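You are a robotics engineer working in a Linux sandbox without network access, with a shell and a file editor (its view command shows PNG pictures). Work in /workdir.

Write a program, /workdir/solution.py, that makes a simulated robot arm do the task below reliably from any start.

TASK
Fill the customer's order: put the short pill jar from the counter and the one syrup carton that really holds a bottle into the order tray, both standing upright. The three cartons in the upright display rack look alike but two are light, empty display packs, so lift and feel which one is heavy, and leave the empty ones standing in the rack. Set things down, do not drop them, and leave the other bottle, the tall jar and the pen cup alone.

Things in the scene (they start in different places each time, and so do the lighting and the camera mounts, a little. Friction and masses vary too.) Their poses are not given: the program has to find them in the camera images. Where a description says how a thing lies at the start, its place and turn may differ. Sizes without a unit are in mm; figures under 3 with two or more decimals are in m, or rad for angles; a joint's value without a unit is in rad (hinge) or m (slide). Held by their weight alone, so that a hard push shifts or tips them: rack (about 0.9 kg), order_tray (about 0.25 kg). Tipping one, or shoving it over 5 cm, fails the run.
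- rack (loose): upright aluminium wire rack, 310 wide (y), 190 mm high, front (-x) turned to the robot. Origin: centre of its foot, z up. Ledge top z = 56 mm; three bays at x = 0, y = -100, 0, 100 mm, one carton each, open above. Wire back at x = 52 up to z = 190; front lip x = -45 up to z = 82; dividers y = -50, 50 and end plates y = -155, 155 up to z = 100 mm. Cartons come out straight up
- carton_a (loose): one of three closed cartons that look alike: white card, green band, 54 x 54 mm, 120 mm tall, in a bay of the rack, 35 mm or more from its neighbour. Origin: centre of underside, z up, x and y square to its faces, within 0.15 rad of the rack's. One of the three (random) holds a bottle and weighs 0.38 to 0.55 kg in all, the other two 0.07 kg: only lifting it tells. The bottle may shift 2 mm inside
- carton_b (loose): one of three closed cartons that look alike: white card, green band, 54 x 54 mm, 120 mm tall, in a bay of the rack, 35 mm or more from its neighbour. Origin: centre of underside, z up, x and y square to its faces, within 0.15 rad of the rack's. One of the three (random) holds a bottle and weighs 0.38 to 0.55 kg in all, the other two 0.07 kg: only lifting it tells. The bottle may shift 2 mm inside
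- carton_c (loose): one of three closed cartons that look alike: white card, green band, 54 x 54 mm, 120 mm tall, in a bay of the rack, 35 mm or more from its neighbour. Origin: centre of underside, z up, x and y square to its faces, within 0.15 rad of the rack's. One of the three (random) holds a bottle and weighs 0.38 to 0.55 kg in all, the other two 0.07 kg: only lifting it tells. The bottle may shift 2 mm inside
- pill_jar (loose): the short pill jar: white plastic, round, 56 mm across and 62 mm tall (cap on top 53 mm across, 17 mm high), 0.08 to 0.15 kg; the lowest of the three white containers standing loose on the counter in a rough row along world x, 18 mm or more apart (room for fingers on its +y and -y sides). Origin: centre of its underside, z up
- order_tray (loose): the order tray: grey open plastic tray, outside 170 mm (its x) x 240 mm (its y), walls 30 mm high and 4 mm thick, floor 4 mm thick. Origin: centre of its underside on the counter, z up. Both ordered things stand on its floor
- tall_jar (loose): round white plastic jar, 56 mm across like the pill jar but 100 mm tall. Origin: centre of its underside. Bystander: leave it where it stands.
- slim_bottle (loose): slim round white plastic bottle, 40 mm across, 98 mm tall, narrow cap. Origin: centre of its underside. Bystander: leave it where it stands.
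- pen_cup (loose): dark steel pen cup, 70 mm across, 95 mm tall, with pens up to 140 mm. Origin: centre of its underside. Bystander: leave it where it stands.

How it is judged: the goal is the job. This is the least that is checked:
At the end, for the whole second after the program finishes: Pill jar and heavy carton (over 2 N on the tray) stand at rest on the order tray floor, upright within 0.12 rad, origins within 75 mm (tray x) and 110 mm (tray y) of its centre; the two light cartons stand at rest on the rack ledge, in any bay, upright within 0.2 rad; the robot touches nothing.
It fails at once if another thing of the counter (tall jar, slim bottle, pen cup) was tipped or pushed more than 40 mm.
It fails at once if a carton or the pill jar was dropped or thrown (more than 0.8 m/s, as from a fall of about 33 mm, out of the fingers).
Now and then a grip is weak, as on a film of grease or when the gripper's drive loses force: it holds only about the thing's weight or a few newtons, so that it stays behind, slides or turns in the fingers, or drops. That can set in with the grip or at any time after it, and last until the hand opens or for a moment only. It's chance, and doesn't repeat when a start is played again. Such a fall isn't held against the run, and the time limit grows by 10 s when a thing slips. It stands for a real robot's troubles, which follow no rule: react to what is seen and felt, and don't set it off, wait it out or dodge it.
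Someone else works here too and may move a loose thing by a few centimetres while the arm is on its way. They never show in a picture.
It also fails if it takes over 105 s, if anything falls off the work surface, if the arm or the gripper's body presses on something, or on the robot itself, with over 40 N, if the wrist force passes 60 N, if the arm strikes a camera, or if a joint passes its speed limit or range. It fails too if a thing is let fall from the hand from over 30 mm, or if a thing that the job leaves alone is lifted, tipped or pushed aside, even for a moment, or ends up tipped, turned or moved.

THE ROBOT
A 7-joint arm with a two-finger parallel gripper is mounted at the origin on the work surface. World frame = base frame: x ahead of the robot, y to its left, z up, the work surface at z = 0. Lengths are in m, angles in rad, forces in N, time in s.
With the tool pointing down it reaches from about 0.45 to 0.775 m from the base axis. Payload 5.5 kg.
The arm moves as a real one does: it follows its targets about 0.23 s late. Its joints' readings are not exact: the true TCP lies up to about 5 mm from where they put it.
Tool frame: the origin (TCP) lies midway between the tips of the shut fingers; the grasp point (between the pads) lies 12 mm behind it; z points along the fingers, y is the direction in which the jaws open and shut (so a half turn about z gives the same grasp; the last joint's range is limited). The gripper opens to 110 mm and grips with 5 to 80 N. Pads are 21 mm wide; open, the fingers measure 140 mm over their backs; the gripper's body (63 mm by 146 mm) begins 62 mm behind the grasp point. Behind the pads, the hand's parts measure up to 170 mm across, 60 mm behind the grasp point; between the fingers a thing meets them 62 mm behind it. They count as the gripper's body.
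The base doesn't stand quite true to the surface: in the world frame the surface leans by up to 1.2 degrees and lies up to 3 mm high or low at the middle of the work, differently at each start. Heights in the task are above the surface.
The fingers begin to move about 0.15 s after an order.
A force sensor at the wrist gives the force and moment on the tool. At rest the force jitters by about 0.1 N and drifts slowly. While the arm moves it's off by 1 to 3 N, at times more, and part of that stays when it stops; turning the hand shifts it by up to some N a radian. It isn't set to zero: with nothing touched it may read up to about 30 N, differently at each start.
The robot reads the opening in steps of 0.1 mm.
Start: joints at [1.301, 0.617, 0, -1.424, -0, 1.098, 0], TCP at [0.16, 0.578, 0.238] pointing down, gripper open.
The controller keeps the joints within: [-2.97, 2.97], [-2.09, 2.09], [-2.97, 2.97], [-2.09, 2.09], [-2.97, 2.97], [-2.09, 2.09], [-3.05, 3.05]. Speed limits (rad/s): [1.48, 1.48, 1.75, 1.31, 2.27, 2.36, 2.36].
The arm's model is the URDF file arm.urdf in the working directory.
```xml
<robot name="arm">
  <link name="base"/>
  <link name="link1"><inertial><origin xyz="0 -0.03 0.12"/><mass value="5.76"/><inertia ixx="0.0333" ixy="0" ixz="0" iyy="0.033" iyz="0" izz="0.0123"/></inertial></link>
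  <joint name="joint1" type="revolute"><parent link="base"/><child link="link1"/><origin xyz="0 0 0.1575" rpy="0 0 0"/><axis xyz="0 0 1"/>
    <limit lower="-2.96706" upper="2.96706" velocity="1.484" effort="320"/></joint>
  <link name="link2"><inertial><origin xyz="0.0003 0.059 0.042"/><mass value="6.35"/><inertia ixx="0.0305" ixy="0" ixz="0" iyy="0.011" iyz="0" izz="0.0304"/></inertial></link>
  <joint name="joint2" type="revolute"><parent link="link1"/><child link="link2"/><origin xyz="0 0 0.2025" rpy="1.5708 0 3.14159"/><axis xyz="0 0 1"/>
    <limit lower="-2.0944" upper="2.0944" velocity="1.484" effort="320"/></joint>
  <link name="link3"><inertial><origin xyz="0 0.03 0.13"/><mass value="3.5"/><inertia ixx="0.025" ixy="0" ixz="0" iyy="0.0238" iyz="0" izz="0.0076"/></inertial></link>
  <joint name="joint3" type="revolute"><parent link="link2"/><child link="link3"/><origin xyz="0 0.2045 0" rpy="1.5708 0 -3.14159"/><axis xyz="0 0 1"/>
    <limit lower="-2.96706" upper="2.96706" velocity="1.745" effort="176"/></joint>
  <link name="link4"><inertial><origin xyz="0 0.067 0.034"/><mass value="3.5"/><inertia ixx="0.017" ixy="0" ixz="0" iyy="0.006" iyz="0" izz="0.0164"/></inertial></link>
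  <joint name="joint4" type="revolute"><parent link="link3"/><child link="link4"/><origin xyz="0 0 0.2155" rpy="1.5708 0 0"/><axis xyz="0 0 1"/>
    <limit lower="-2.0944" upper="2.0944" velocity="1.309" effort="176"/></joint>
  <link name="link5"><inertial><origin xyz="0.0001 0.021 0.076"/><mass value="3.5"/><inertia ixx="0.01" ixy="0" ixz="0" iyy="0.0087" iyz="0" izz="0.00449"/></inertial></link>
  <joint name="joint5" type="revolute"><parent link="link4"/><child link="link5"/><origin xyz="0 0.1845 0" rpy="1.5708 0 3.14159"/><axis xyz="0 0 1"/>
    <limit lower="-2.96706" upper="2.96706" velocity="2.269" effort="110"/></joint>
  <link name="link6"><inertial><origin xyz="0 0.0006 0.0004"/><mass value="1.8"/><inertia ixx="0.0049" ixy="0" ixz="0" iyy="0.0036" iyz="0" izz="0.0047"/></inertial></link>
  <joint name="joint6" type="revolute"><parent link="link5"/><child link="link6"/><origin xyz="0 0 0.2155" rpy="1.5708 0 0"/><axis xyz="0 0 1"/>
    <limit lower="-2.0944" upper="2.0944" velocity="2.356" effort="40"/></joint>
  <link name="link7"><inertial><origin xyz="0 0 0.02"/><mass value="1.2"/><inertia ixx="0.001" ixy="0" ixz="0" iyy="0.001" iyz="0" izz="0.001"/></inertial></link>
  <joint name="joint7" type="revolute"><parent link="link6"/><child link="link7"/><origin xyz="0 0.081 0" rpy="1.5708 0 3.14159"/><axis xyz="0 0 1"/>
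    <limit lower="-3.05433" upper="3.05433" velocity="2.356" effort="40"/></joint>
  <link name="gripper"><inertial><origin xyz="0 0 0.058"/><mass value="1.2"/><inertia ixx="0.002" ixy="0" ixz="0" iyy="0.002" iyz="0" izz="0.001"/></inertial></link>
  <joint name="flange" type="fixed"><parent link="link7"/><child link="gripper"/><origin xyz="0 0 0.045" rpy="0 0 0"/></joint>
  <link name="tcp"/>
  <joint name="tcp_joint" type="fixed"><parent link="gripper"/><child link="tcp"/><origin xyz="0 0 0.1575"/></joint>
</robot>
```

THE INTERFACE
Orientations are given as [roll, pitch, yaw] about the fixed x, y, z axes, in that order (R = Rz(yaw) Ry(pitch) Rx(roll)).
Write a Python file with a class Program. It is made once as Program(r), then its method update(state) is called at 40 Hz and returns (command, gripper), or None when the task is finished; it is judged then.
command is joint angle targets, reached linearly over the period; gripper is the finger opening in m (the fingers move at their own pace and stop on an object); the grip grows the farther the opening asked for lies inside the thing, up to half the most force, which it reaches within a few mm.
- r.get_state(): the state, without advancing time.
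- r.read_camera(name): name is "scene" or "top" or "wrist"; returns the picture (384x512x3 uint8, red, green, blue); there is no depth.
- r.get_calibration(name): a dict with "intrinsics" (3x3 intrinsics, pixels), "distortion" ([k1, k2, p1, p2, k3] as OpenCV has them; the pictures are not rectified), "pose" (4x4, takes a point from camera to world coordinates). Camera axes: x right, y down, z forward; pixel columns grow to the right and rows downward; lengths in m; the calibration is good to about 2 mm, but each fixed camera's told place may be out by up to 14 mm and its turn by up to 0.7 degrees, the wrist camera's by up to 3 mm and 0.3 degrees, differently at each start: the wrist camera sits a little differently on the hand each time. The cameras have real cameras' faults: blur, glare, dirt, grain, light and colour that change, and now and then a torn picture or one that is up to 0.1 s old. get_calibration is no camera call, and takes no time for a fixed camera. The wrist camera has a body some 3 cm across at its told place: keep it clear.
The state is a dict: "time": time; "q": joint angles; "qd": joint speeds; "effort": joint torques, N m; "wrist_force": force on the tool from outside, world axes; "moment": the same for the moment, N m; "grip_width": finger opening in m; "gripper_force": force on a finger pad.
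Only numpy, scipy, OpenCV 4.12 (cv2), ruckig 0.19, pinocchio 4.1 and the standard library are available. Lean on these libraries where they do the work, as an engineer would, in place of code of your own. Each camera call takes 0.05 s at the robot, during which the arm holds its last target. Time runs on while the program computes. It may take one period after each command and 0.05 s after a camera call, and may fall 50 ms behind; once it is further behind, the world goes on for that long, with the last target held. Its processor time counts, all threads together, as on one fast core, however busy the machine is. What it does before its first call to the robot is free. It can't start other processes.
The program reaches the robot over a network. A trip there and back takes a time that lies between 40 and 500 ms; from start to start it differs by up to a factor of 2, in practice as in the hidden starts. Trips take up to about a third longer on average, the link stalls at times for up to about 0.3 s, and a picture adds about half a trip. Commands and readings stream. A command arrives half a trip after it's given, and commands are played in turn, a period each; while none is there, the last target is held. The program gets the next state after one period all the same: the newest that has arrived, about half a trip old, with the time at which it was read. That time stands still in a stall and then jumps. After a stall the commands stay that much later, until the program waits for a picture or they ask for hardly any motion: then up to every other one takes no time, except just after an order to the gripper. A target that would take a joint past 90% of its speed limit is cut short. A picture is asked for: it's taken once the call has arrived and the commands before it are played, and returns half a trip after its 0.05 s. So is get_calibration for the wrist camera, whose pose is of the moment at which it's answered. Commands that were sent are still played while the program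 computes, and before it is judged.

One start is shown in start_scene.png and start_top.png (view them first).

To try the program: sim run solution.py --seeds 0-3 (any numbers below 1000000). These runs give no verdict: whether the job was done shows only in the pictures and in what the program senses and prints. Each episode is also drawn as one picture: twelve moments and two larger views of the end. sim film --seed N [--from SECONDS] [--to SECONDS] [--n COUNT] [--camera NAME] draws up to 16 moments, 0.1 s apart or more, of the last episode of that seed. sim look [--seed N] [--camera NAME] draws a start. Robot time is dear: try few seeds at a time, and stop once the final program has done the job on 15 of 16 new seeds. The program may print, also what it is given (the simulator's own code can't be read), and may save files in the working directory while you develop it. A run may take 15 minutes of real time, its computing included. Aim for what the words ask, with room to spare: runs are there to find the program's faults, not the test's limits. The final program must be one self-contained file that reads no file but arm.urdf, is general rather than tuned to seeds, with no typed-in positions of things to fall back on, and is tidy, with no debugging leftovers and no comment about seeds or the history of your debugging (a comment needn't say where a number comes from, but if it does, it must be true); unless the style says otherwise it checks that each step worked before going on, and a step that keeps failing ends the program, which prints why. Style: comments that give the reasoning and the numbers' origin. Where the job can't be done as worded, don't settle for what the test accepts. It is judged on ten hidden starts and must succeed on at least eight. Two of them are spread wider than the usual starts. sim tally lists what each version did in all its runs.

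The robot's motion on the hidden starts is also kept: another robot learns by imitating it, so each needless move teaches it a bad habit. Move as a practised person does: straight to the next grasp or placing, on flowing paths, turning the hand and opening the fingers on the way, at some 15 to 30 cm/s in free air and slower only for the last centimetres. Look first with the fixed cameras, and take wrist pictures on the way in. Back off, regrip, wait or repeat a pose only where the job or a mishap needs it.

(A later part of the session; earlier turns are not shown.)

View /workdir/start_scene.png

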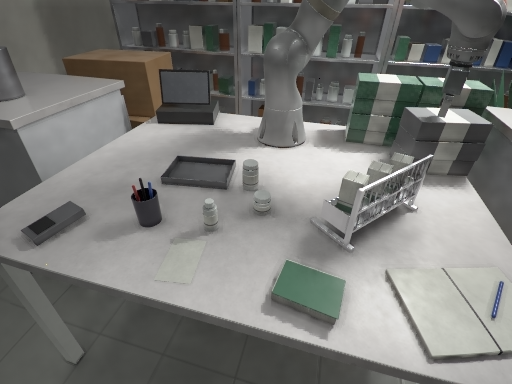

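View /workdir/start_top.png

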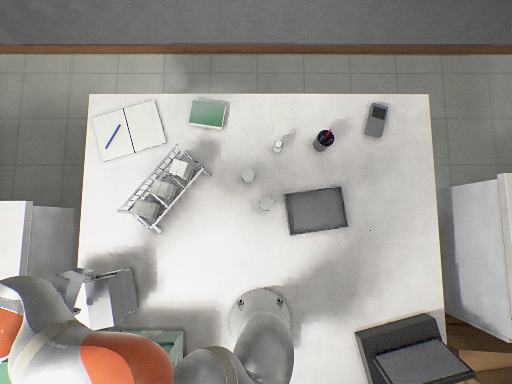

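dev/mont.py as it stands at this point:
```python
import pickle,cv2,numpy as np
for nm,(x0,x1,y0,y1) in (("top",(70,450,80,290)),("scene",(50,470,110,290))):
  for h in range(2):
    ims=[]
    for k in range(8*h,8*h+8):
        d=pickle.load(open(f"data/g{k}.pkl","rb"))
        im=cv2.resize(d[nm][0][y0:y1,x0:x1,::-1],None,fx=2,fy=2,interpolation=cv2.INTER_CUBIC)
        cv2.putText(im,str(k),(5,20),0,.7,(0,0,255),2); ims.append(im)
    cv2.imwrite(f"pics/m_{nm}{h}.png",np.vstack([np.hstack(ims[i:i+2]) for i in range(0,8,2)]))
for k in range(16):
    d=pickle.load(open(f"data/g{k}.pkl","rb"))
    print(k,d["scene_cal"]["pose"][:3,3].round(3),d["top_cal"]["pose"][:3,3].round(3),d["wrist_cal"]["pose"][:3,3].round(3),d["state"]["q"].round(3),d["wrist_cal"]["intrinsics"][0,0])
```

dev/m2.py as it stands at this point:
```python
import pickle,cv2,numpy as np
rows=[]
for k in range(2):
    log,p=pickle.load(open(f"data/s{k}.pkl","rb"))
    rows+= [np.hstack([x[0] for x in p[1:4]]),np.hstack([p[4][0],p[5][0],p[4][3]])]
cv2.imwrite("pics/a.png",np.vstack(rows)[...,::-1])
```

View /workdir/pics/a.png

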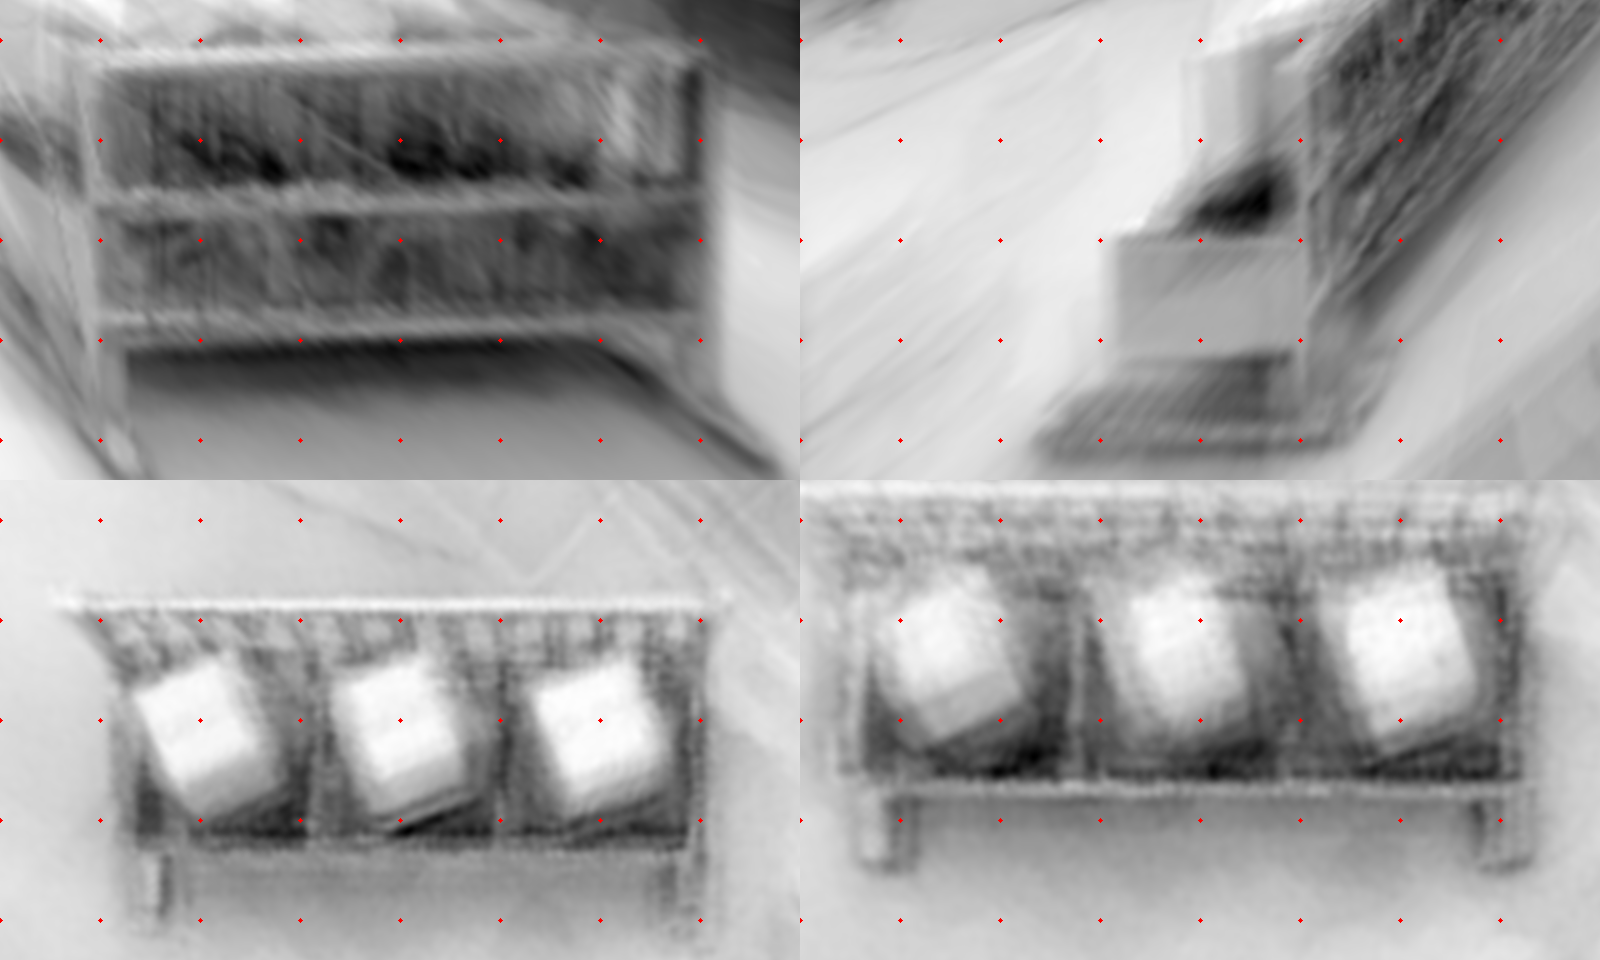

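```bash
cd /workdir; cat > dev/p1.py <<'E'
"""Fill the order: the heavy syrup carton and the short pill jar go into the tray.

The fixed cameras give the layout to a few centimetres. Every grasp and every
placing is then aimed from a wrist picture taken on the way in, which also
catches things that were moved meanwhile. White things on a white counter under
changing light leave edges as the only steady cue, so all vision matches edge
models of the known shapes. Cartons are weighed with the wrist sensor, and things
are set down until it feels them stand.

Units: m, rad, N, s. Sizes are the task's unless a comment says otherwise.
A pose is [x, y, z, yaw, tilt] of the grasp point. With yaw = tilt = 0 the hand
points down, the jaws work along world y and the wrist camera is on the +x side;
tilt turns the hand about the jaws' axis.
"""
import itertools
from collections import deque
from dataclasses import dataclass

import cv2
import numpy as np
import pinocchio as pin
import ruckig
from scipy.optimize import minimize

cv2.setNumThreads(1)  # all threads' time is charged, so more of them gain nothing

DT = 1 / 40
UP = np.array([0.0, 0.0, 1.0])

# ---- Things
CARTON_WIDTH, CARTON_HEIGHT = 0.054, 0.120
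JAR_WIDTH, JAR_HEIGHT, CAP_RADIUS, CAP_HEIGHT = 0.056, 0.062, 0.0265, 0.017
LEDGE, BAYS = 0.056, (0.1, 0.0, -0.1)  # bays in the order met on the way to the tray
TRAY_HALF, TRAY_RIM, TRAY_WALL = np.array([0.085, 0.120]), 0.030, 0.004
# Radius, height and top radius; the slim bottle's cap was measured in pictures.
ROUND = {"pill jar": (0.028, JAR_HEIGHT, CAP_RADIUS), "tall jar": (0.028, 0.100, CAP_RADIUS),
         "slim bottle": (0.020, 0.098, 0.013), "pen cup": (0.035, 0.095, 0.035)}
PEN_TOP = 0.140

# ---- Hand
TIP = 0.012  # the TCP lies this far beyond the grasp point
FINGER = 0.015  # thickness: (140 - 110) / 2 mm
PAD_HALF = 0.0105


class Failure(Exception):
    """A step that cannot be done; the message says why."""


def rot_z(angle):
    return pin.rpy.rotate("z", float(angle))


def rot_y(angle):
    return pin.rpy.rotate("y", float(angle))


def wrap(angle, period):
    return (angle + period / 2) % period - period / 2


def grid(centre, reach, step):
    """Level square grid of points about centre."""
    u = np.arange(-reach, reach + step / 2, step)
    x, y = np.meshgrid(u, u)
    return centre + np.c_[x.ravel(), y.ravel(), np.zeros(x.size)]


# ======================================================================= Edge models
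# A model has one row per edge point: place (3), tangent (3), polarity. Polarity is
# +1 if the picture is brighter to the tangent's left, -1 if darker, 0 if unknown.

def line(a, b, n, polarity=0):
    a, b = np.array(a, float), np.array(b, float)
    u = (np.arange(n)[:, None] + 0.5) / n
    return np.c_[a + u * (b - a), np.tile((b - a) / np.linalg.norm(b - a), (n, 1)),
                 np.full(n, polarity)]


def rectangle(hx, hy, z, n, polarity=0):
    c = [(hx, hy, z), (-hx, hy, z), (-hx, -hy, z), (hx, -hy, z)]
    return np.vstack([line(c[i - 1], c[i], n, polarity) for i in range(4)])


def arc(radius, z, n, polarity=0, middle=0.0, half=np.pi):
    a = middle + half * (2 * (np.arange(n) + 0.5) / n - 1)
    c, s = np.cos(a), np.sin(a)
    return np.c_[radius * c, radius * s, np.full(n, z), -s, c, np.zeros(n), np.full(n, polarity)]


def shifted(model, offset):
    return model + np.r_[offset, np.zeros(4)]


def rack_from_above():
    """Top rail, front lip, dividers and end plates, and a bright patch for each carton."""
    return np.vstack(
        [line((0.052, -0.155, 0.19), (0.052, 0.155, 0.19), 12),
         line((-0.045, -0.155, 0.082), (-0.045, 0.155, 0.082), 10)]
        + [line((-0.045, y, 0.1), (0.05, y, 0.1), 3) for y in (-0.155, -0.05, 0.05, 0.155)]
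        + [shifted(arc(0.030, LEDGE + CARTON_HEIGHT, 8, 1), (0, y, 0)) for y in BAYS])


def rack_from_behind():
    """The wire back's posts and three rails (the lower two measured in pictures)."""
    return np.vstack(
        [line((0.052, -0.155, z), (0.052, 0.155, z), 10) for z in (0.19, 0.118, LEDGE)]
        + [line((0.052, y, 0.01), (0.052, y, 0.19), 8) for y in (-0.155, 0.155)])


def tray_rim(n):
    """The rim's outer edge: the grey tray is darker than the counter."""
    return rectangle(*TRAY_HALF, TRAY_RIM, n, -1)


def carton_top(n):
    """Top face, about its own centre. The flaps' dark seam shows in any light, while
    the outline can fade against the counter, so the seam gets twice a side's points."""
    h = CARTON_WIDTH / 2
    return np.vstack([rectangle(h, h, 0, n), line((0, -h, 0), (0, h, 0), 2 * n)])


def round_from_above(name):
    _, height, top = ROUND[name]
    return arc(top, height, 20, -1 if name == "pen cup" else 1)


def round_from_side(name, towards_eye):
    """Top, the gap under the cap, the label's lower edge, the foot and both flanks."""
    radius, height, top = ROUND[name]
    b = np.arctan2(towards_eye[1], towards_eye[0])
    flanks = [radius * rot_z(b + side)[:, 0] for side in (-np.pi / 2, np.pi / 2)]
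    rings = ((top, height - CAP_HEIGHT), (radius, 0.016), (radius, 0.0))
    return np.vstack([arc(top, height, 16)] + [arc(r, z, 6, 0, b, 1.1) for r, z in rings]
                     + [line(f, f + (height - 0.02) * UP, int(height / 0.012)) for f in flanks])


def finger_edges(opening):
    """Finger outlines as the wrist camera sees them, about the grasp point of a hand
    at yaw 0. The pads' length (26 mm) was measured in pictures."""
    edges = []
    for side in (-1, 1):
        inner, outer = side * opening / 2, side * (opening / 2 + FINGER)
        pad = [(x * PAD_HALF, inner, z * 0.013) for x, z in ((1, 1), (1, -1), (-1, -1), (-1, 1))]
        edges += [line(pad[i - 1], pad[i], 8) for i in (1, 2, 3)]
        edges += [line((PAD_HALF, inner, -0.013), (PAD_HALF, outer, -0.013), 8)]
    return np.vstack(edges)


# ======================================================================= Vision

class View:
    """One picture as a field of edge directions, and the camera that took it."""

    def __init__(self, picture, calibration, pose, smoothing):
        self.K = calibration["intrinsics"]
        grey = cv2.cvtColor(picture, cv2.COLOR_RGB2GRAY)
        if np.any(calibration["distortion"]):
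            grey = cv2.undistort(grey, self.K, calibration["distortion"])
        # In log brightness an edge is as strong in shadow as in light; the offset
        # keeps the grain of the darkest parts down.
        self.grey = cv2.GaussianBlur(np.log(grey.astype(np.float32) + 20), (0, 0), smoothing)
        gx, gy = (cv2.Sobel(self.grey, cv2.CV_32F, *d, scale=1 / 8) for d in ((1, 0), (0, 1)))
        size = cv2.magnitude(gx, gy) + 1e-6
        # Most of a picture is plain, so the median gradient measures the grain. Edges
        # well above it all count about 1: a faint rim weighs as much as a hard shadow.
        grain = max(3 * float(np.median(size[::4, ::4])), 0.003)
        gain = 1 / (size + grain)
        # The doubled angle ignores polarity, and averages to zero in clutter.
        self.field = cv2.merge([(gx * gx - gy * gy) * gain / size, 2 * gx * gy * gain / size,
                                gx * gain, gy * gain])
        self.peak = np.sqrt(1 + size / grain)
        self.open = np.ones(grey.shape, np.float32)
        self.eye, self.A = pose[:3, 3].copy(), self.K @ pose[:3, :3].T
        self.fields = {}

    def project(self, points):
        h = (points - self.eye) @ self.A.T
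        return h[..., :2] / h[..., 2:]

    def at_height(self, points, z):
        """Slide points along their lines of sight to height z."""
        rays = points - self.eye
        return self.eye + rays * (z - self.eye[2]) / rays[..., 2:]

    def hide(self, corners):
        """Leave out of all matching what the hull of these points covers."""
        hull = cv2.convexHull(np.round(self.project(corners)).astype(np.int32))
        cv2.fillConvexPoly(self.open, hull, 0)
        cv2.polylines(self.open, [hull], True, 0, 9)
        self.fields.clear()

    def edges(self, blur):
        """The field, blurred for a search on a grid, or (blur None) peaked for a fit."""
        if blur not in self.fields:
            weight = self.open * self.peak if blur is None else self.open
            field = self.field * weight[..., None]
            self.fields[blur] = cv2.GaussianBlur(field, (0, 0), 0.8 if blur is None else blur)
        return self.fields[blur]

    def match(self, model, places, turn, blur):
        """Mean agreement (at most 1) of the turned model with the edges, at each place."""
        places = np.atleast_2d(places)
        points, polarity = model[:, :3] @ turn.T, model[:, 6]
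        middle = places.mean(0) + points
        along = self.project(middle + 1e-3 * model[:, 3:6] @ turn.T) - self.project(middle)
        a = np.arctan2(along[:, 1], along[:, 0])
        plain = 1 - np.abs(polarity) / 2
        wanted = np.c_[-plain * np.cos(2 * a), -plain * np.sin(2 * a),
                       polarity / 2 * np.sin(a), -polarity / 2 * np.cos(a)].astype(np.float32)
        hp = (self.A @ points.T).astype(np.float32)
        hc = (self.A @ (places - self.eye).T).astype(np.float32)
        u, v, w = (hc[i][:, None] + hp[i] for i in range(3))
        seen = cv2.remap(self.edges(blur), u / w, v / w, cv2.INTER_LINEAR)
        return seen.reshape(len(places), -1) @ wanted.ravel() / len(model)

    def search(self, model, places, yaws, blur, count=1, apart=0.04):
        """The best (score, place, yaw) on a grid, count of them, well apart."""
        scores = np.array([self.match(model, places, rot_z(a), blur) for a in yaws])
        best, found = scores.max(0), []
        for _ in range(count):
            i = best.argmax()
            found.append((float(best[i]), places[i], yaws[scores[:, i].argmax()]))
            best[np.linalg.norm(places - places[i], axis=1) < apart] = -1
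        return found

    def fit(self, model, place, yaw, turns=True):
        """Refine a match, its distance included: that follows from the apparent size.
        Returns (score, place, yaw); the score is over the points that are in sight."""
        ray = place + model[:, :3].mean(0) - self.eye
        ray /= abs(ray[2])

        def pose(x):  # one unit of each unknown moves the outline by about a millimetre
            return place + 1e-3 * (np.r_[x[:2], 0] + 4 * x[2] * ray), yaw + turns * 0.02 * x[-1]

        def cost(x):
            p, a = pose(x)
            return -self.match(model, p, rot_z(a), None)[0]

        n = 4 if turns else 3
        simplex = np.vstack([np.zeros(n), np.eye(n)])
        x = minimize(cost, simplex[0], method="Nelder-Mead",
                     options={"initial_simplex": simplex, "xatol": 0.08, "fatol": 1, "maxfev": 120}).x
        p, a = pose(x)
        return self.quality(model, p, rot_z(a)), p, a

    def quality(self, model, place, turn):
        """Agreement per point in sight; with under half in sight it is marked down."""
        u = self.project(place + model[:, :3] @ turn.T).astype(np.float32)
        in_sight = cv2.remap(self.open, u[None], None, cv2.INTER_NEAREST).mean()
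        return float(self.match(model, place, turn, 0.8)[0] / max(in_sight, 0.5))


def survey(top, side):
    """Name -> (place, yaw) of everything, from the two fixed cameras.

    Places are all the top camera's, so that they share one calibration error. The side
    camera only votes: it tells the rack from other clutter and one jar from the other.
    """
    def region(step):  # the counter in front of the arm, a little beyond its reach
        points = grid(np.zeros(3), 0.85, step)
        radius = np.hypot(points[:, 0], points[:, 1])
        return points[(radius > 0.37) & (radius < 0.85) & (points[:, 0] > 0.25)]

    def locate(name, above, aside, yaws, count):
        options = []
        for _, p, a in top.search(above, region(0.012), yaws, 1.5, count):
            s, p, a = top.search(above, grid(p, 0.012, 0.003), a + np.linspace(-0.08, 0.08, 9), 0.8)[0]
            # The two cameras' errors add up to as much as 45 mm on the counter.
            vote, there, _ = side.search(aside, grid(p, 0.045, 0.005), [a - 0.03, a, a + 0.03], 1.0)[0]
            options.append((s + vote, p, a, there - p))
        score, p, a, gap = max(options, key=lambda o: o[0])
        print(name,[round(o[0],2) for o in options],p[:2],round(a,2),gap[:2])
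        if score < 0.45:
            raise Failure(f"the fixed cameras do not show the {name}")
        return p, a, gap

    tray, tray_yaw, tray_gap = locate("tray", tray_rim(8), tray_rim(10), np.arange(-1.57, 1.57, 0.1), 2)
    rack, rack_yaw, rack_gap = locate("rack", rack_from_above(), rack_from_behind(),
                                      np.arange(-1.0, 1.8, 0.1), 4)
    layout = {"tray": (tray, tray_yaw), "rack": (rack, rack_yaw)}

    places = region(0.004)
    for centre, yaw, half in ((rack, rack_yaw, (0.065, 0.175)), (tray, tray_yaw, TRAY_HALF + 0.01)):
        places = places[np.any(np.abs((places - centre) @ rot_z(yaw))[:, :2] > half, axis=1)]
    options = {}
    for name in ROUND:
        options[name] = []
        for s, p, _ in top.search(round_from_above(name), places, [0.0], 0.6, 6, 0.025):
            near = grid(p + (tray_gap + rack_gap) / 2, 0.018, 0.003)
            vote = side.search(round_from_side(name, side.eye - p), near, [0.0], 0.6)[0][0]
            options[name].append((s + vote, p))
        print(name,[(round(o[0],2),o[1][:2]) for o in sorted(options[name],key=lambda o:-o[0])[:3]])
    # Both jars' caps look the same from above: take the best way to share out the
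    # candidates in which no two things stand in one place.
    ranked = sorted(itertools.product(*options.values()), key=lambda c: -sum(o[0] for o in c))
    for choice in ranked:
        if all(np.linalg.norm(a[1] - b[1]) > 0.05 for a, b in itertools.combinations(choice, 2)):
            return layout | {name: (o[1], 0.0) for name, o in zip(options, choice)}
    raise Failure("the fixed cameras do not show the jars")
E
cat > dev/t3.py <<'E'
import sys,pickle,time; sys.path.insert(0,"dev"); from p1 import *
np.set_printoptions(precision=3,suppress=True,linewidth=150)
def draw(im,v,m,p,yaw,col,s=2):
    for u in v.project(p+m[:,:3]@rot_z(yaw).T): cv2.circle(im,tuple(int(x) for x in (u+.5)*s),1,col,-1)
outs=[]
for k in range(16):
    d=pickle.load(open(f"data/g{k}.pkl","rb")); t0=time.process_time(); print("==",k)
    top,sc=[View(d[n][0],d[n+"_cal"],d[n+"_cal"]["pose"],.6) for n in ("top","scene")]
    L=survey(top,sc); print(time.process_time()-t0)
    im=cv2.resize(cv2.undistort(d["top"][0],top.K,d["top_cal"]["distortion"]),None,fx=2,fy=2)[...,::-1].copy()
    draw(im,top,tray_rim(8),*L["tray"],(0,0,255)); draw(im,top,rack_from_above(),*L["rack"],(0,0,255))
    for n,c in zip(ROUND,((0,255,0),(255,0,0),(255,0,255),(0,255,255))): draw(im,top,round_from_above(n),*L[n],c)
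    outs.append(im[220:500,220:780])
cv2.imwrite("pics/a.png",np.vstack([np.hstack((outs+outs)[i:i+3]) for i in range(0,16,3)]))
E
python3 dev/t3.py | sed 's/array//g'
```

View /workdir/pics/a.png

```text
== 0
tray [1.24, 0.55] [ 0.596 -0.373] 0.05 [-0.02 -0.01]
rack [0.86, 0.55, 0.51, 0.33] [0.569 0.176] 0.6 [-0.035 -0.   ]
Traceback (most recent call last):
  File "/workdir/dev/t3.py", line 9, in <module>
    L=survey(top,sc); print(time.process_time()-t0)
  File "/workdir/dev/p1.py", line 289, in survey
    for s, p, _ in top.search(round_from_above(name), places, [0.0], 0.6, 6, 0.025):
                   ~~~~~~~~~~^^^^^^^^^^^^^^^^^^^^^^^^^^^^^^^^^^^^^^^^^^^^^^^^^^^^^^
  File "/workdir/dev/p1.py", line 219, in search
    scores = np.array([self.match(model, places, rot_z(a), blur) for a in yaws])
                       ~~~~~~~~~~^^^^^^^^^^^^^^^^^^^^^^^^^^^^^^^
  File "/workdir/dev/p1.py", line 214, in match
    seen = cv2.remap(self.edges(blur), u / w, v / w, cv2.INTER_LINEAR)
cv2.error: OpenCV(4.12.0) /io/opencv/modules/imgproc/src/imgwarp.cpp:1713: error: (-215:Assertion failed) dst.cols < SHRT_MAX && dst.rows < SHRT_MAX && src.cols < SHRT_MAX && src.rows < SHRT_MAX in function 'remap'
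```

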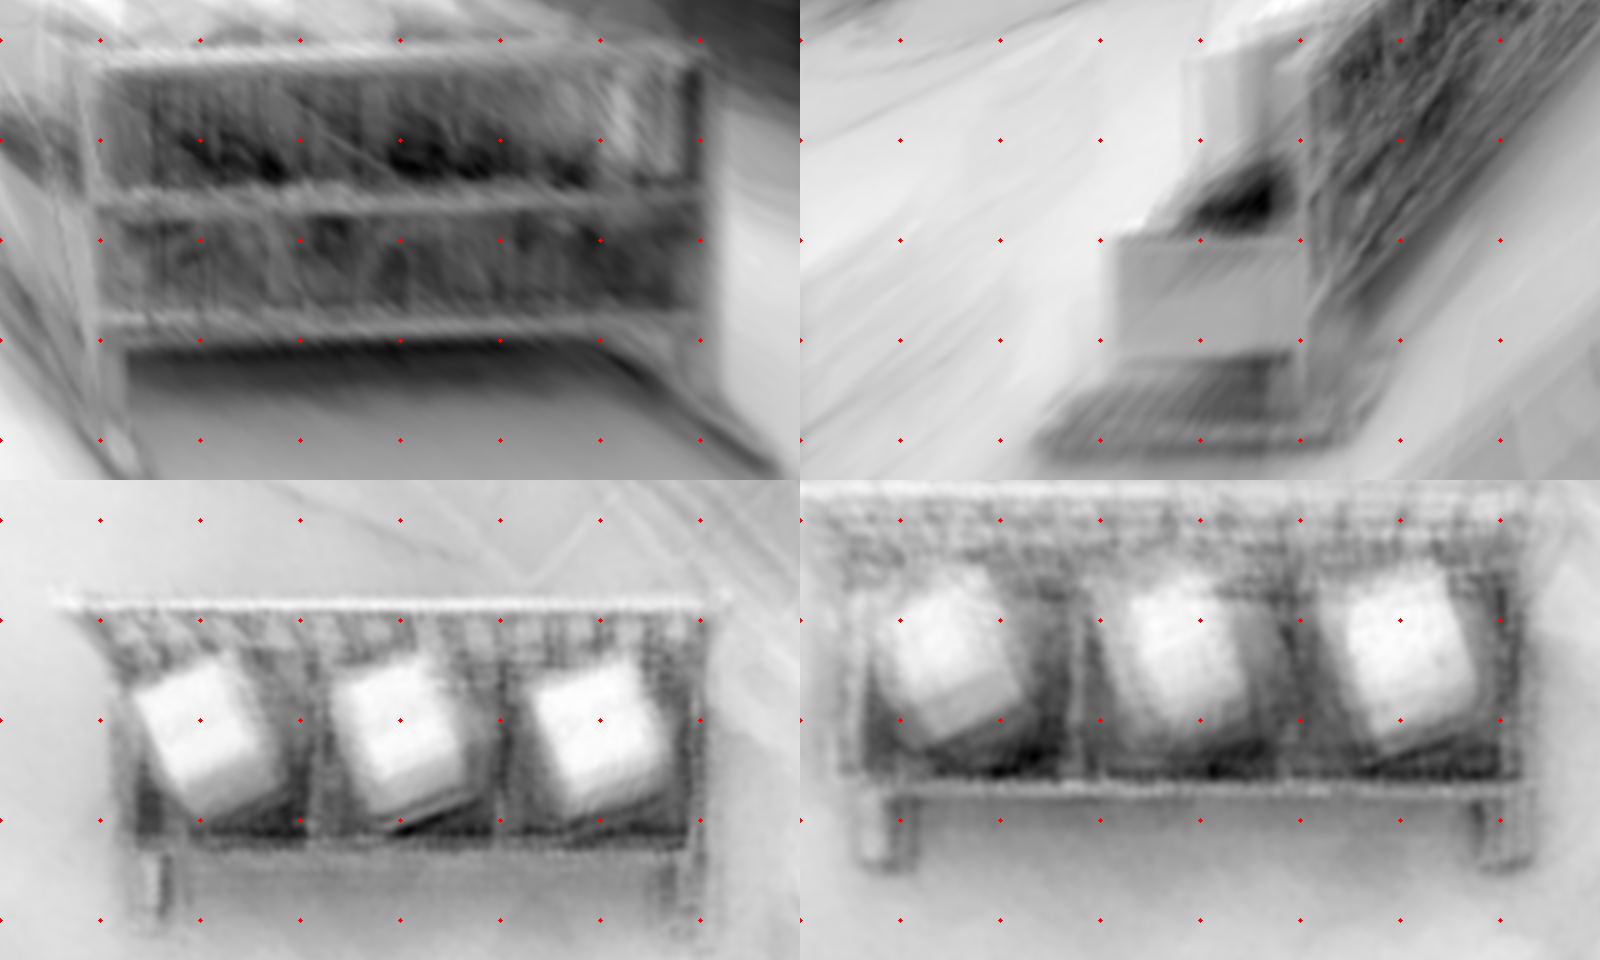

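```bash
cd /workdir; python3 - <<'E'
s=open("dev/p1.py").read()
s=s.replace("""        scores = np.array([self.match(model, places, rot_z(a), blur) for a in yaws])
""","""        blocks = np.array_split(places, len(places) // 4000 + 1)  # cv2.remap's size is limited
        scores = np.array([np.concatenate([self.match(model, b, rot_z(a), blur) for b in blocks])
                           for a in yaws])
""")
open("dev/p1.py","w").write(s)
E
python3 dev/t3.py | sed 's/array//g'
```

View /workdir/pics/a.png

```text
== 0
tray [1.24, 0.55] [ 0.596 -0.373] 0.05 [-0.02 -0.01]
rack [0.86, 0.55, 0.51, 0.33] [0.569 0.176] 0.6 [-0.035 -0.   ]
pill jar [(1.01, ([ 0.654, -0.142])), (0.86, ([ 0.442, -0.022])), (0.48, ([ 0.698, -0.286]))]
tall jar [(1.01, ([ 0.442, -0.018])), (0.88, ([ 0.642, -0.138])), (0.44, ([ 0.69 , -0.278]))]
slim bottle [(0.92, ([ 0.574, -0.078])), (0.63, ([ 0.762, -0.246])), (0.6, ([ 0.438, -0.034]))]
pen cup [(1.32, ([ 0.758, -0.258])), (0.53, ([ 0.734, -0.238])), (0.52, ([ 0.462, -0.082]))]
0.850179156
== 1
tray [1.31, 0.6] [ 0.476 -0.382] 0.19 [ 0.03  -0.005]
rack [1.01, 0.64, 0.78, 0.35] [0.512 0.242] 0.98 [ 0.035 -0.015]
pill jar [(0.75, ([ 0.514, -0.126])), (0.59, ([ 0.566, -0.046])), (0.44, ([ 0.562, -0.246]))]
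tall jar [(0.6, ([ 0.51 , -0.122])), (0.59, ([ 0.562, -0.046])), (0.43, ([0.71, 0.19]))]
slim bottle [(0.69, ([ 0.682, -0.018])), (0.52, ([ 0.498, -0.126])), (0.44, ([0.25 , 0.698]))]
pen cup [(1.33, ([ 0.698, -0.206])), (0.94, ([ 0.678, -0.186])), (0.58, ([ 0.662, -0.018]))]
0.777677548
== 2
tray [1.15, 0.69] [ 0.548 -0.316] 0.09 [0.04 0.03]
rack [0.93, 0.55, 0.53, 0.39] [0.467 0.161] 0.82 [0.02 0.01]
pill jar [(0.87, ([ 0.462, -0.106])), (0.86, ([ 0.73 , -0.054])), (0.54, ([ 0.65 , -0.298]))]
tall jar [(0.81, ([ 0.718, -0.05 ])), (0.68, ([ 0.458, -0.102])), (0.48, ([0.41, 0.01]))]
slim bottle [(0.73, ([ 0.59 , -0.038])), (0.49, ([ 0.702, -0.326])), (0.48, ([ 0.542, -0.026]))]
pen cup [(1.34, ([ 0.71 , -0.278])), (0.97, ([ 0.69 , -0.262])), (0.6, ([ 0.666, -0.086]))]
0.7717792339999998
== 3
tray [1.32, 0.63] [ 0.386 -0.247] -0.15 [0.035 0.03 ]
rack [0.99, 0.65, 0.59, 0.32] [0.491 0.278] 0.64 [-0.005  0.005]
pill jar [(0.86, ([ 0.67 , -0.122])), (0.64, ([ 0.462, -0.018])), (0.48, ([0.406, 0.178]))]
tall jar [(0.78, ([ 0.458, -0.018])), (0.66, ([ 0.662, -0.118])), (0.57, ([0.342, 0.254]))]
slim bottle [(0.69, ([ 0.578, -0.018])), (0.48, ([0.354, 0.35 ])), (0.48, ([ 0.75 , -0.354]))]
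pen cup [(1.34, ([ 0.734, -0.306])), (0.96, ([ 0.714, -0.282])), (0.42, ([ 0.414, -0.718]))]
0.8471780299999998
== 4
tray [1.23, 0.67] [ 0.482 -0.37 ] -0.21 [ 0.015 -0.015]
rack [0.95, 0.58, 0.6, 0.35] [0.521 0.317] 0.72 [-0.005  0.005]
pill jar [(0.8, ([ 0.562, -0.102])), (0.74, ([ 0.514, -0.022])), (0.49, ([0.69 , 0.214]))]
tall jar [(0.76, ([ 0.51 , -0.022])), (0.71, ([ 0.554, -0.098])), (0.51, ([0.682, 0.206]))]
slim bottle [(0.68, ([ 0.642, -0.074])), (0.53, ([ 0.51 , -0.034])), (0.37, ([0.714, 0.382]))]
pen cup [(1.35, ([ 0.722, -0.25 ])), (0.69, ([ 0.702, -0.234])), (0.52, ([ 0.51 , -0.078]))]
0.7900841879999998
== 5
tray [1.23, 0.76] [ 0.575 -0.331] -0.11 [-0.005 -0.02 ]
rack [0.99, 0.62, 0.72, 0.36] [0.572 0.263] 0.64 [-0.005  0.01 ]
pill jar [(1.16, ([0.55 , 0.054])), (0.88, ([ 0.474, -0.006])), (0.62, ([ 0.69, -0.41]))]
tall jar [(1.0, ([ 0.47 , -0.006])), (0.95, ([0.546, 0.05 ])), (0.5, ([ 0.682, -0.394]))]
slim bottle [(0.92, ([ 0.626, -0.042])), (0.54, ([ 0.67 , -0.358])), (0.52, ([0.534, 0.042]))]
pen cup [(1.38, ([ 0.726, -0.35 ])), (0.58, ([ 0.702, -0.322])), (0.49, ([0.534, 0.002]))]
0.8082843290000001
== 6
tray [1.33, 0.57] [ 0.563 -0.343] 0.01 [-0.005  0.025]
rack [0.98, 0.85, 0.51, 0.39] [0.593 0.317] 0.68 [-0.02   0.025]
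pill jar [(0.95, ([ 0.706, -0.102])), (0.8, ([ 0.538, -0.114])), (0.5, ([0.49 , 0.478]))]
tall jar [(0.94, ([ 0.698, -0.102])), (0.66, ([ 0.534, -0.11 ])), (0.54, ([0.486, 0.462]))]
slim bottle [(0.76, ([ 0.434, -0.038])), (0.48, ([0.622, 0.398])), (0.46, ([0.69 , 0.314]))]
pen cup [(1.45, ([ 0.762, -0.29 ])), (0.61, ([ 0.734, -0.27 ])), (0.58, ([ 0.618, -0.114]))]
0.8091957729999999
== 7
tray [1.14, 0.51] [ 0.554 -0.289] -0.01 [0.01  0.015]
rack [0.95, 0.62, 0.53, 0.28] [0.593 0.179] 0.74 [0.01 0.01]
pill jar [(0.96, ([ 0.67 , -0.082])), (0.77, ([ 0.566, -0.066])), (0.46, ([ 0.678, -0.254]))]
tall jar [(0.89, ([ 0.662, -0.078])), (0.87, ([ 0.562, -0.066])), (0.4, ([ 0.602, -0.122]))]
slim bottle [(0.89, ([ 0.49 , -0.034])), (0.55, ([ 0.574, -0.07 ])), (0.43, ([ 0.65, -0.07]))]
pen cup [(1.31, ([ 0.738, -0.23 ])), (0.77, ([ 0.714, -0.218])), (0.46, ([ 0.802, -0.234]))]
0.8784895869999998
== 8
tray [1.09, 0.57] [ 0.566 -0.433] -0.17 [-0.01   0.005]
rack [0.96, 0.53, 0.71, 0.36] [0.53 0.32] 0.9 [-0.01   0.005]
pill jar [(0.84, ([0.502, 0.034])), (0.67, ([ 0.578, -0.066])), (0.41, ([0.75 , 0.202]))]
tall jar [(0.68, ([ 0.574, -0.062])), (0.67, ([0.498, 0.034])), (0.49, ([0.702, 0.242]))]
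slim bottle [(0.68, ([ 0.658, -0.042])), (0.5, ([ 0.57 , -0.074])), (0.44, ([0.498, 0.022]))]
pen cup [(1.31, ([ 0.75 , -0.234])), (0.87, ([ 0.726, -0.214])), (0.41, ([ 0.386, -0.718]))]
0.8587482439999992
== 9
tray [0.94, 0.69] [ 0.386 -0.322] -0.01 [0.02  0.005]
rack [0.92, 0.6, 0.6, 0.38] [0.476 0.23 ] 0.94 [0.03 0.01]
pill jar [(0.88, ([ 0.502, -0.138])), (0.75, ([ 0.534, -0.038])), (0.53, ([0.514, 0.366]))]
tall jar [(0.79, ([ 0.53 , -0.034])), (0.67, ([ 0.502, -0.134])), (0.45, ([0.51 , 0.354]))]
slim bottle [(0.85, ([ 0.65, -0.07])), (0.48, ([ 0.506, -0.122])), (0.41, ([ 0.466, -0.166]))]
pen cup [(1.32, ([ 0.694, -0.318])), (0.94, ([ 0.678, -0.298])), (0.6, ([ 0.738, -0.258]))]
0.8647042549999995
== 10
tray [1.25, 0.62] [ 0.53  -0.307] 0.07 [0.01 0.02]
rack [1.04, 0.72, 0.74, 0.35] [0.545 0.332] 0.64 [0.    0.015]
pill jar [(1.04, ([0.63 , 0.002])), (0.97, ([ 0.686, -0.074])), (0.44, ([0.274, 0.698]))]
tall jar [(1.16, ([ 0.678, -0.07 ])), (0.79, ([ 0.626, -0.002])), (0.43, ([0.282, 0.674]))]
slim bottle [(0.8, ([ 0.398, -0.074])), (0.63, ([ 0.686, -0.082])), (0.47, ([0.27 , 0.686]))]
pen cup [(1.37, ([ 0.738, -0.294])), (0.63, ([ 0.714, -0.27 ])), (0.55, ([ 0.714, -0.114]))]
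0.8334285819999998
== 11
tray [1.07, 0.47] [ 0.416 -0.361] -0.15 [ 0.01  -0.015]
rack [0.99, 0.63, 0.53, 0.3] [0.626 0.149] 0.6 [ 0.025 -0.005]
pill jar [(0.7, ([ 0.414, -0.026])), (0.54, ([0.554, 0.014])), (0.37, ([0.69, 0.25]))]
tall jar [(0.49, ([0.55 , 0.014])), (0.39, ([0.318, 0.774])), (0.32, ([0.682, 0.242]))]
slim bottle [(0.6, ([ 0.682, -0.27 ])), (0.42, ([ 0.726, -0.29 ])), (0.35, ([0.346, 0.67 ]))]
pen cup [(1.33, ([ 0.678, -0.282])), (0.93, ([ 0.662, -0.262])), (0.64, ([0.466, 0.002]))]
0.8181942580000001
== 12
tray [1.18, 0.55] [ 0.365 -0.223] -0.15 [-0.01 -0.  ]
rack [0.89, 0.57, 0.54, 0.44] [0.584 0.275] 0.72 [-0.015  0.   ]
pill jar [(0.81, ([0.674, 0.022])), (0.72, ([ 0.55 , -0.086])), (0.61, ([ 0.486, -0.094]))]
tall jar [(0.87, ([ 0.546, -0.082])), (0.67, ([0.666, 0.022])), (0.49, ([0.738, 0.158]))]
slim bottle [(0.65, ([0.442, 0.338])), (0.54, ([ 0.446, -0.042])), (0.37, ([0.758, 0.226]))]
pen cup [(1.34, ([ 0.742, -0.346])), (0.95, ([ 0.718, -0.322])), (0.37, ([ 0.358, -0.71 ]))]
0.807386081999999
== 13
tray [1.07, 0.84] [ 0.536 -0.343] 0.11 [ 0.01 -0.01]
rack [0.92, 0.62, 0.54, 0.36] [0.554 0.284] 0.68 [0.02  0.005]
pill jar [(1.08, ([0.562, 0.002])), (0.97, ([ 0.718, -0.026])), (0.51, ([ 0.554, -0.478]))]
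tall jar [(1.08, ([ 0.706, -0.022])), (0.83, ([0.558, 0.002])), (0.51, ([ 0.798, -0.226]))]
slim bottle [(0.8, ([ 0.446, -0.002])), (0.63, ([ 0.698, -0.034])), (0.39, ([0.658, 0.43 ]))]
pen cup [(1.37, ([ 0.77 , -0.282])), (0.93, ([ 0.746, -0.258])), (0.66, ([ 0.746, -0.19 ]))]
0.8913697480000007
== 14
tray [0.89, 0.64] [ 0.584 -0.304] 0.19 [ 0.005 -0.005]
rack [0.83, 0.52, 0.57, 0.33] [0.497 0.362] 0.96 [ 0.01  -0.005]
pill jar [(0.85, ([0.526, 0.062])), (0.69, ([ 0.65 , -0.022])), (0.6, ([ 0.694, -0.306]))]
tall jar [(0.72, ([ 0.642, -0.022])), (0.67, ([0.522, 0.062])), (0.58, ([ 0.682, -0.294]))]
slim bottle [(0.61, ([ 0.558, -0.022])), (0.47, ([0.506, 0.062])), (0.43, ([0.318, 0.394]))]
pen cup [(1.18, ([ 0.746, -0.278])), (0.79, ([ 0.722, -0.254])), (0.49, ([ 0.682, -0.234]))]
0.8084853360000004
== 15
tray [1.13, 0.69] [ 0.59  -0.376] -0.09 [0.04 0.02]
rack [0.97, 0.64, 0.65, 0.32] [0.509 0.23 ] 0.62 [ 0.01 -0.  ]
pill jar [(0.79, ([ 0.634, -0.082])), (0.72, ([ 0.442, -0.07 ])), (0.58, ([ 0.698, -0.354]))]
tall jar [(0.78, ([ 0.438, -0.066])), (0.68, ([ 0.626, -0.078])), (0.5, ([ 0.69 , -0.342]))]
slim bottle [(0.7, ([ 0.678, -0.018])), (0.5, ([ 0.434, -0.054])), (0.48, ([ 0.614, -0.07 ]))]
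pen cup [(1.19, ([ 0.754, -0.322])), (0.81, ([ 0.73 , -0.298])), (0.67, ([ 0.706, -0.266]))]
0.8280072319999991
```

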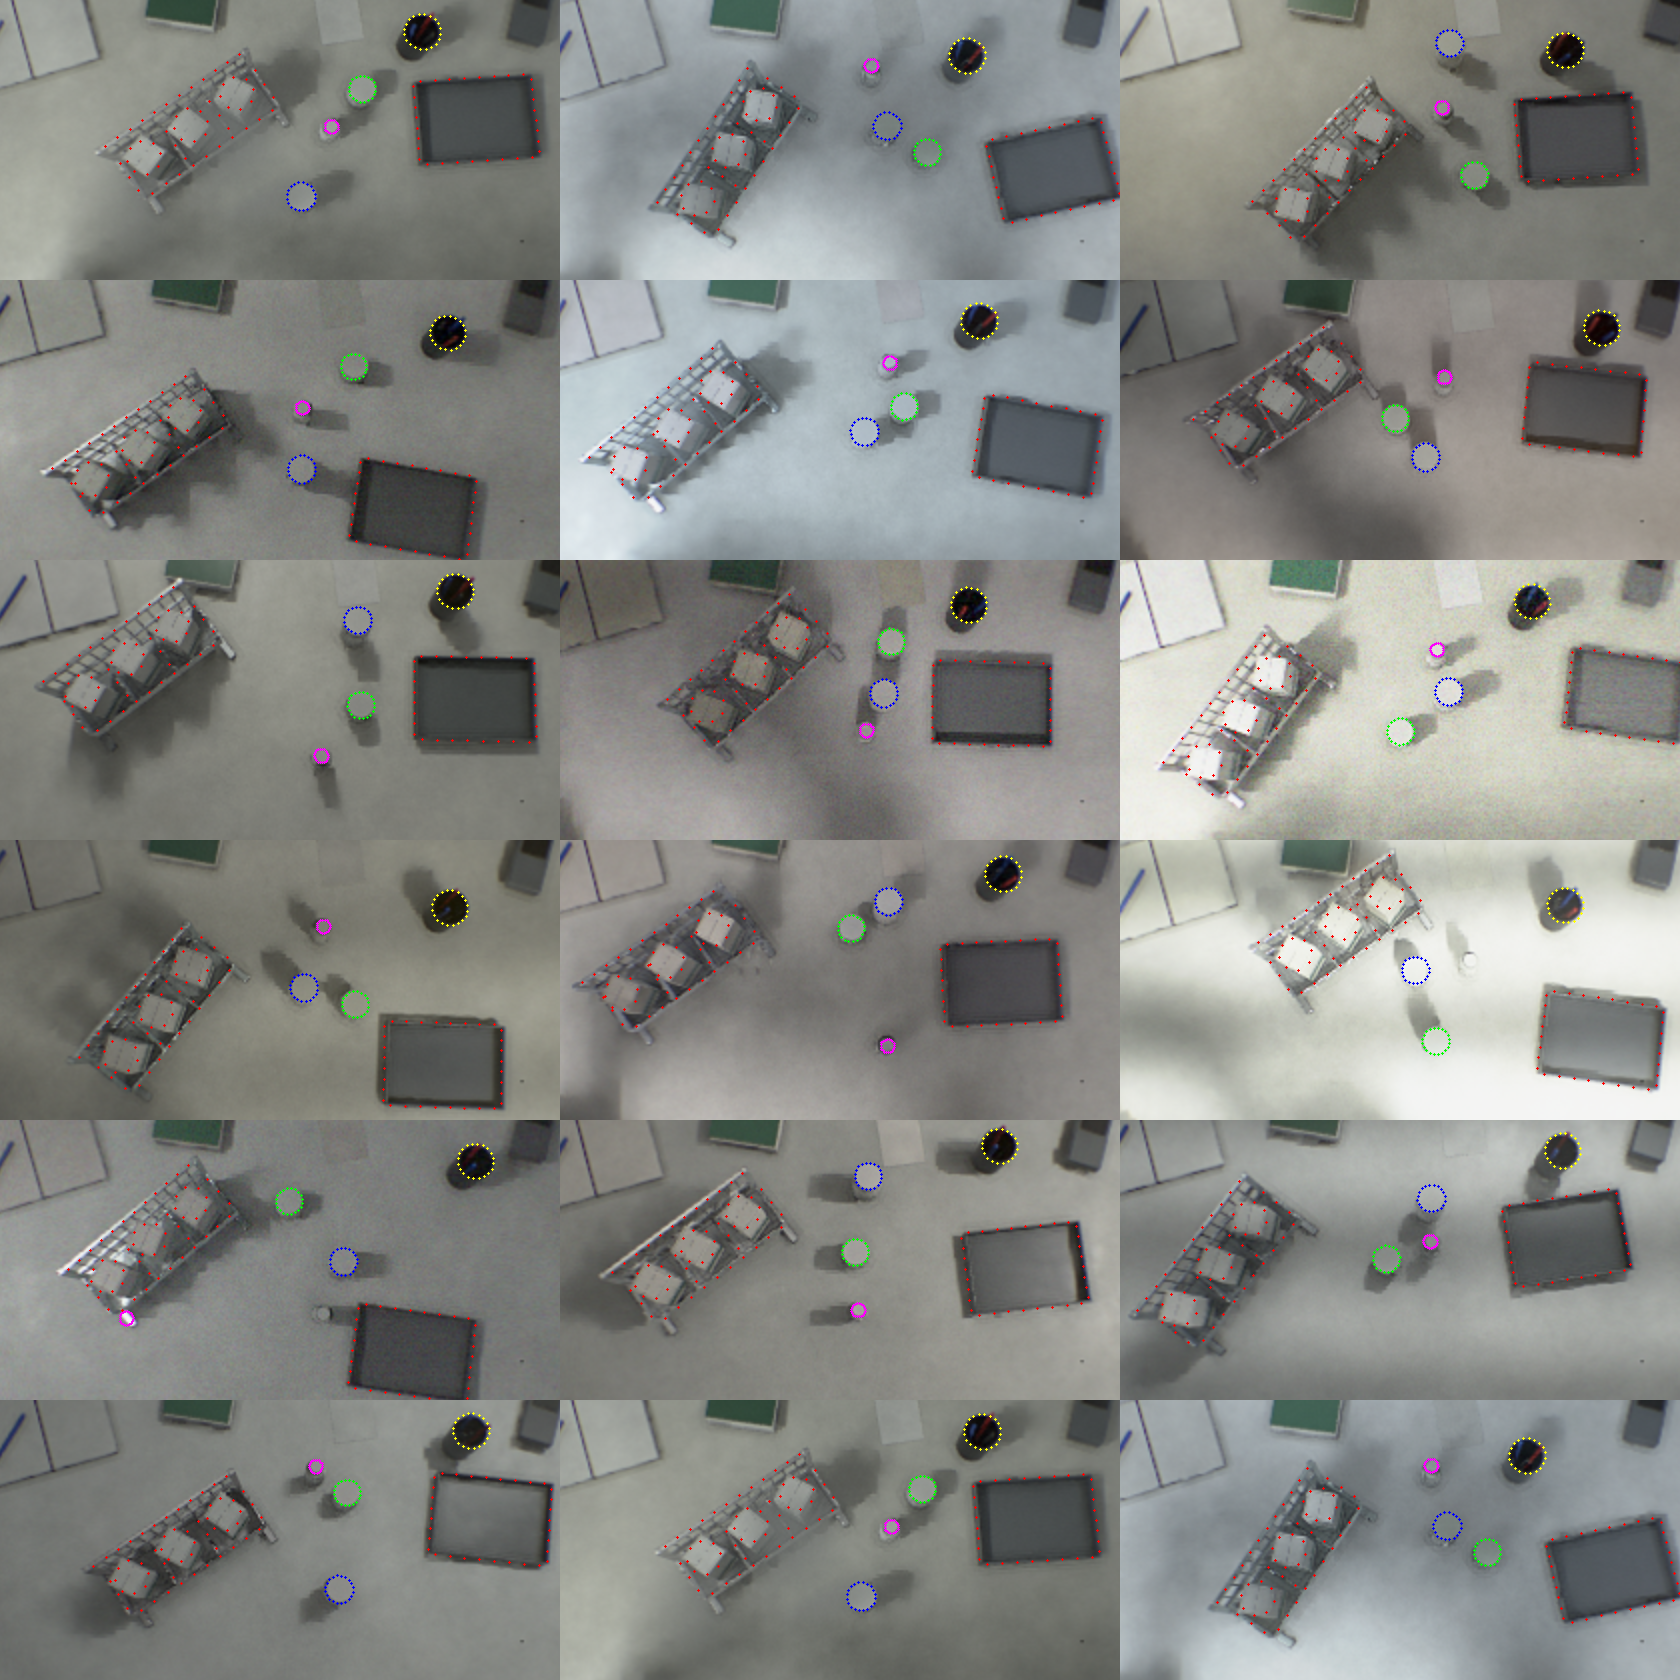

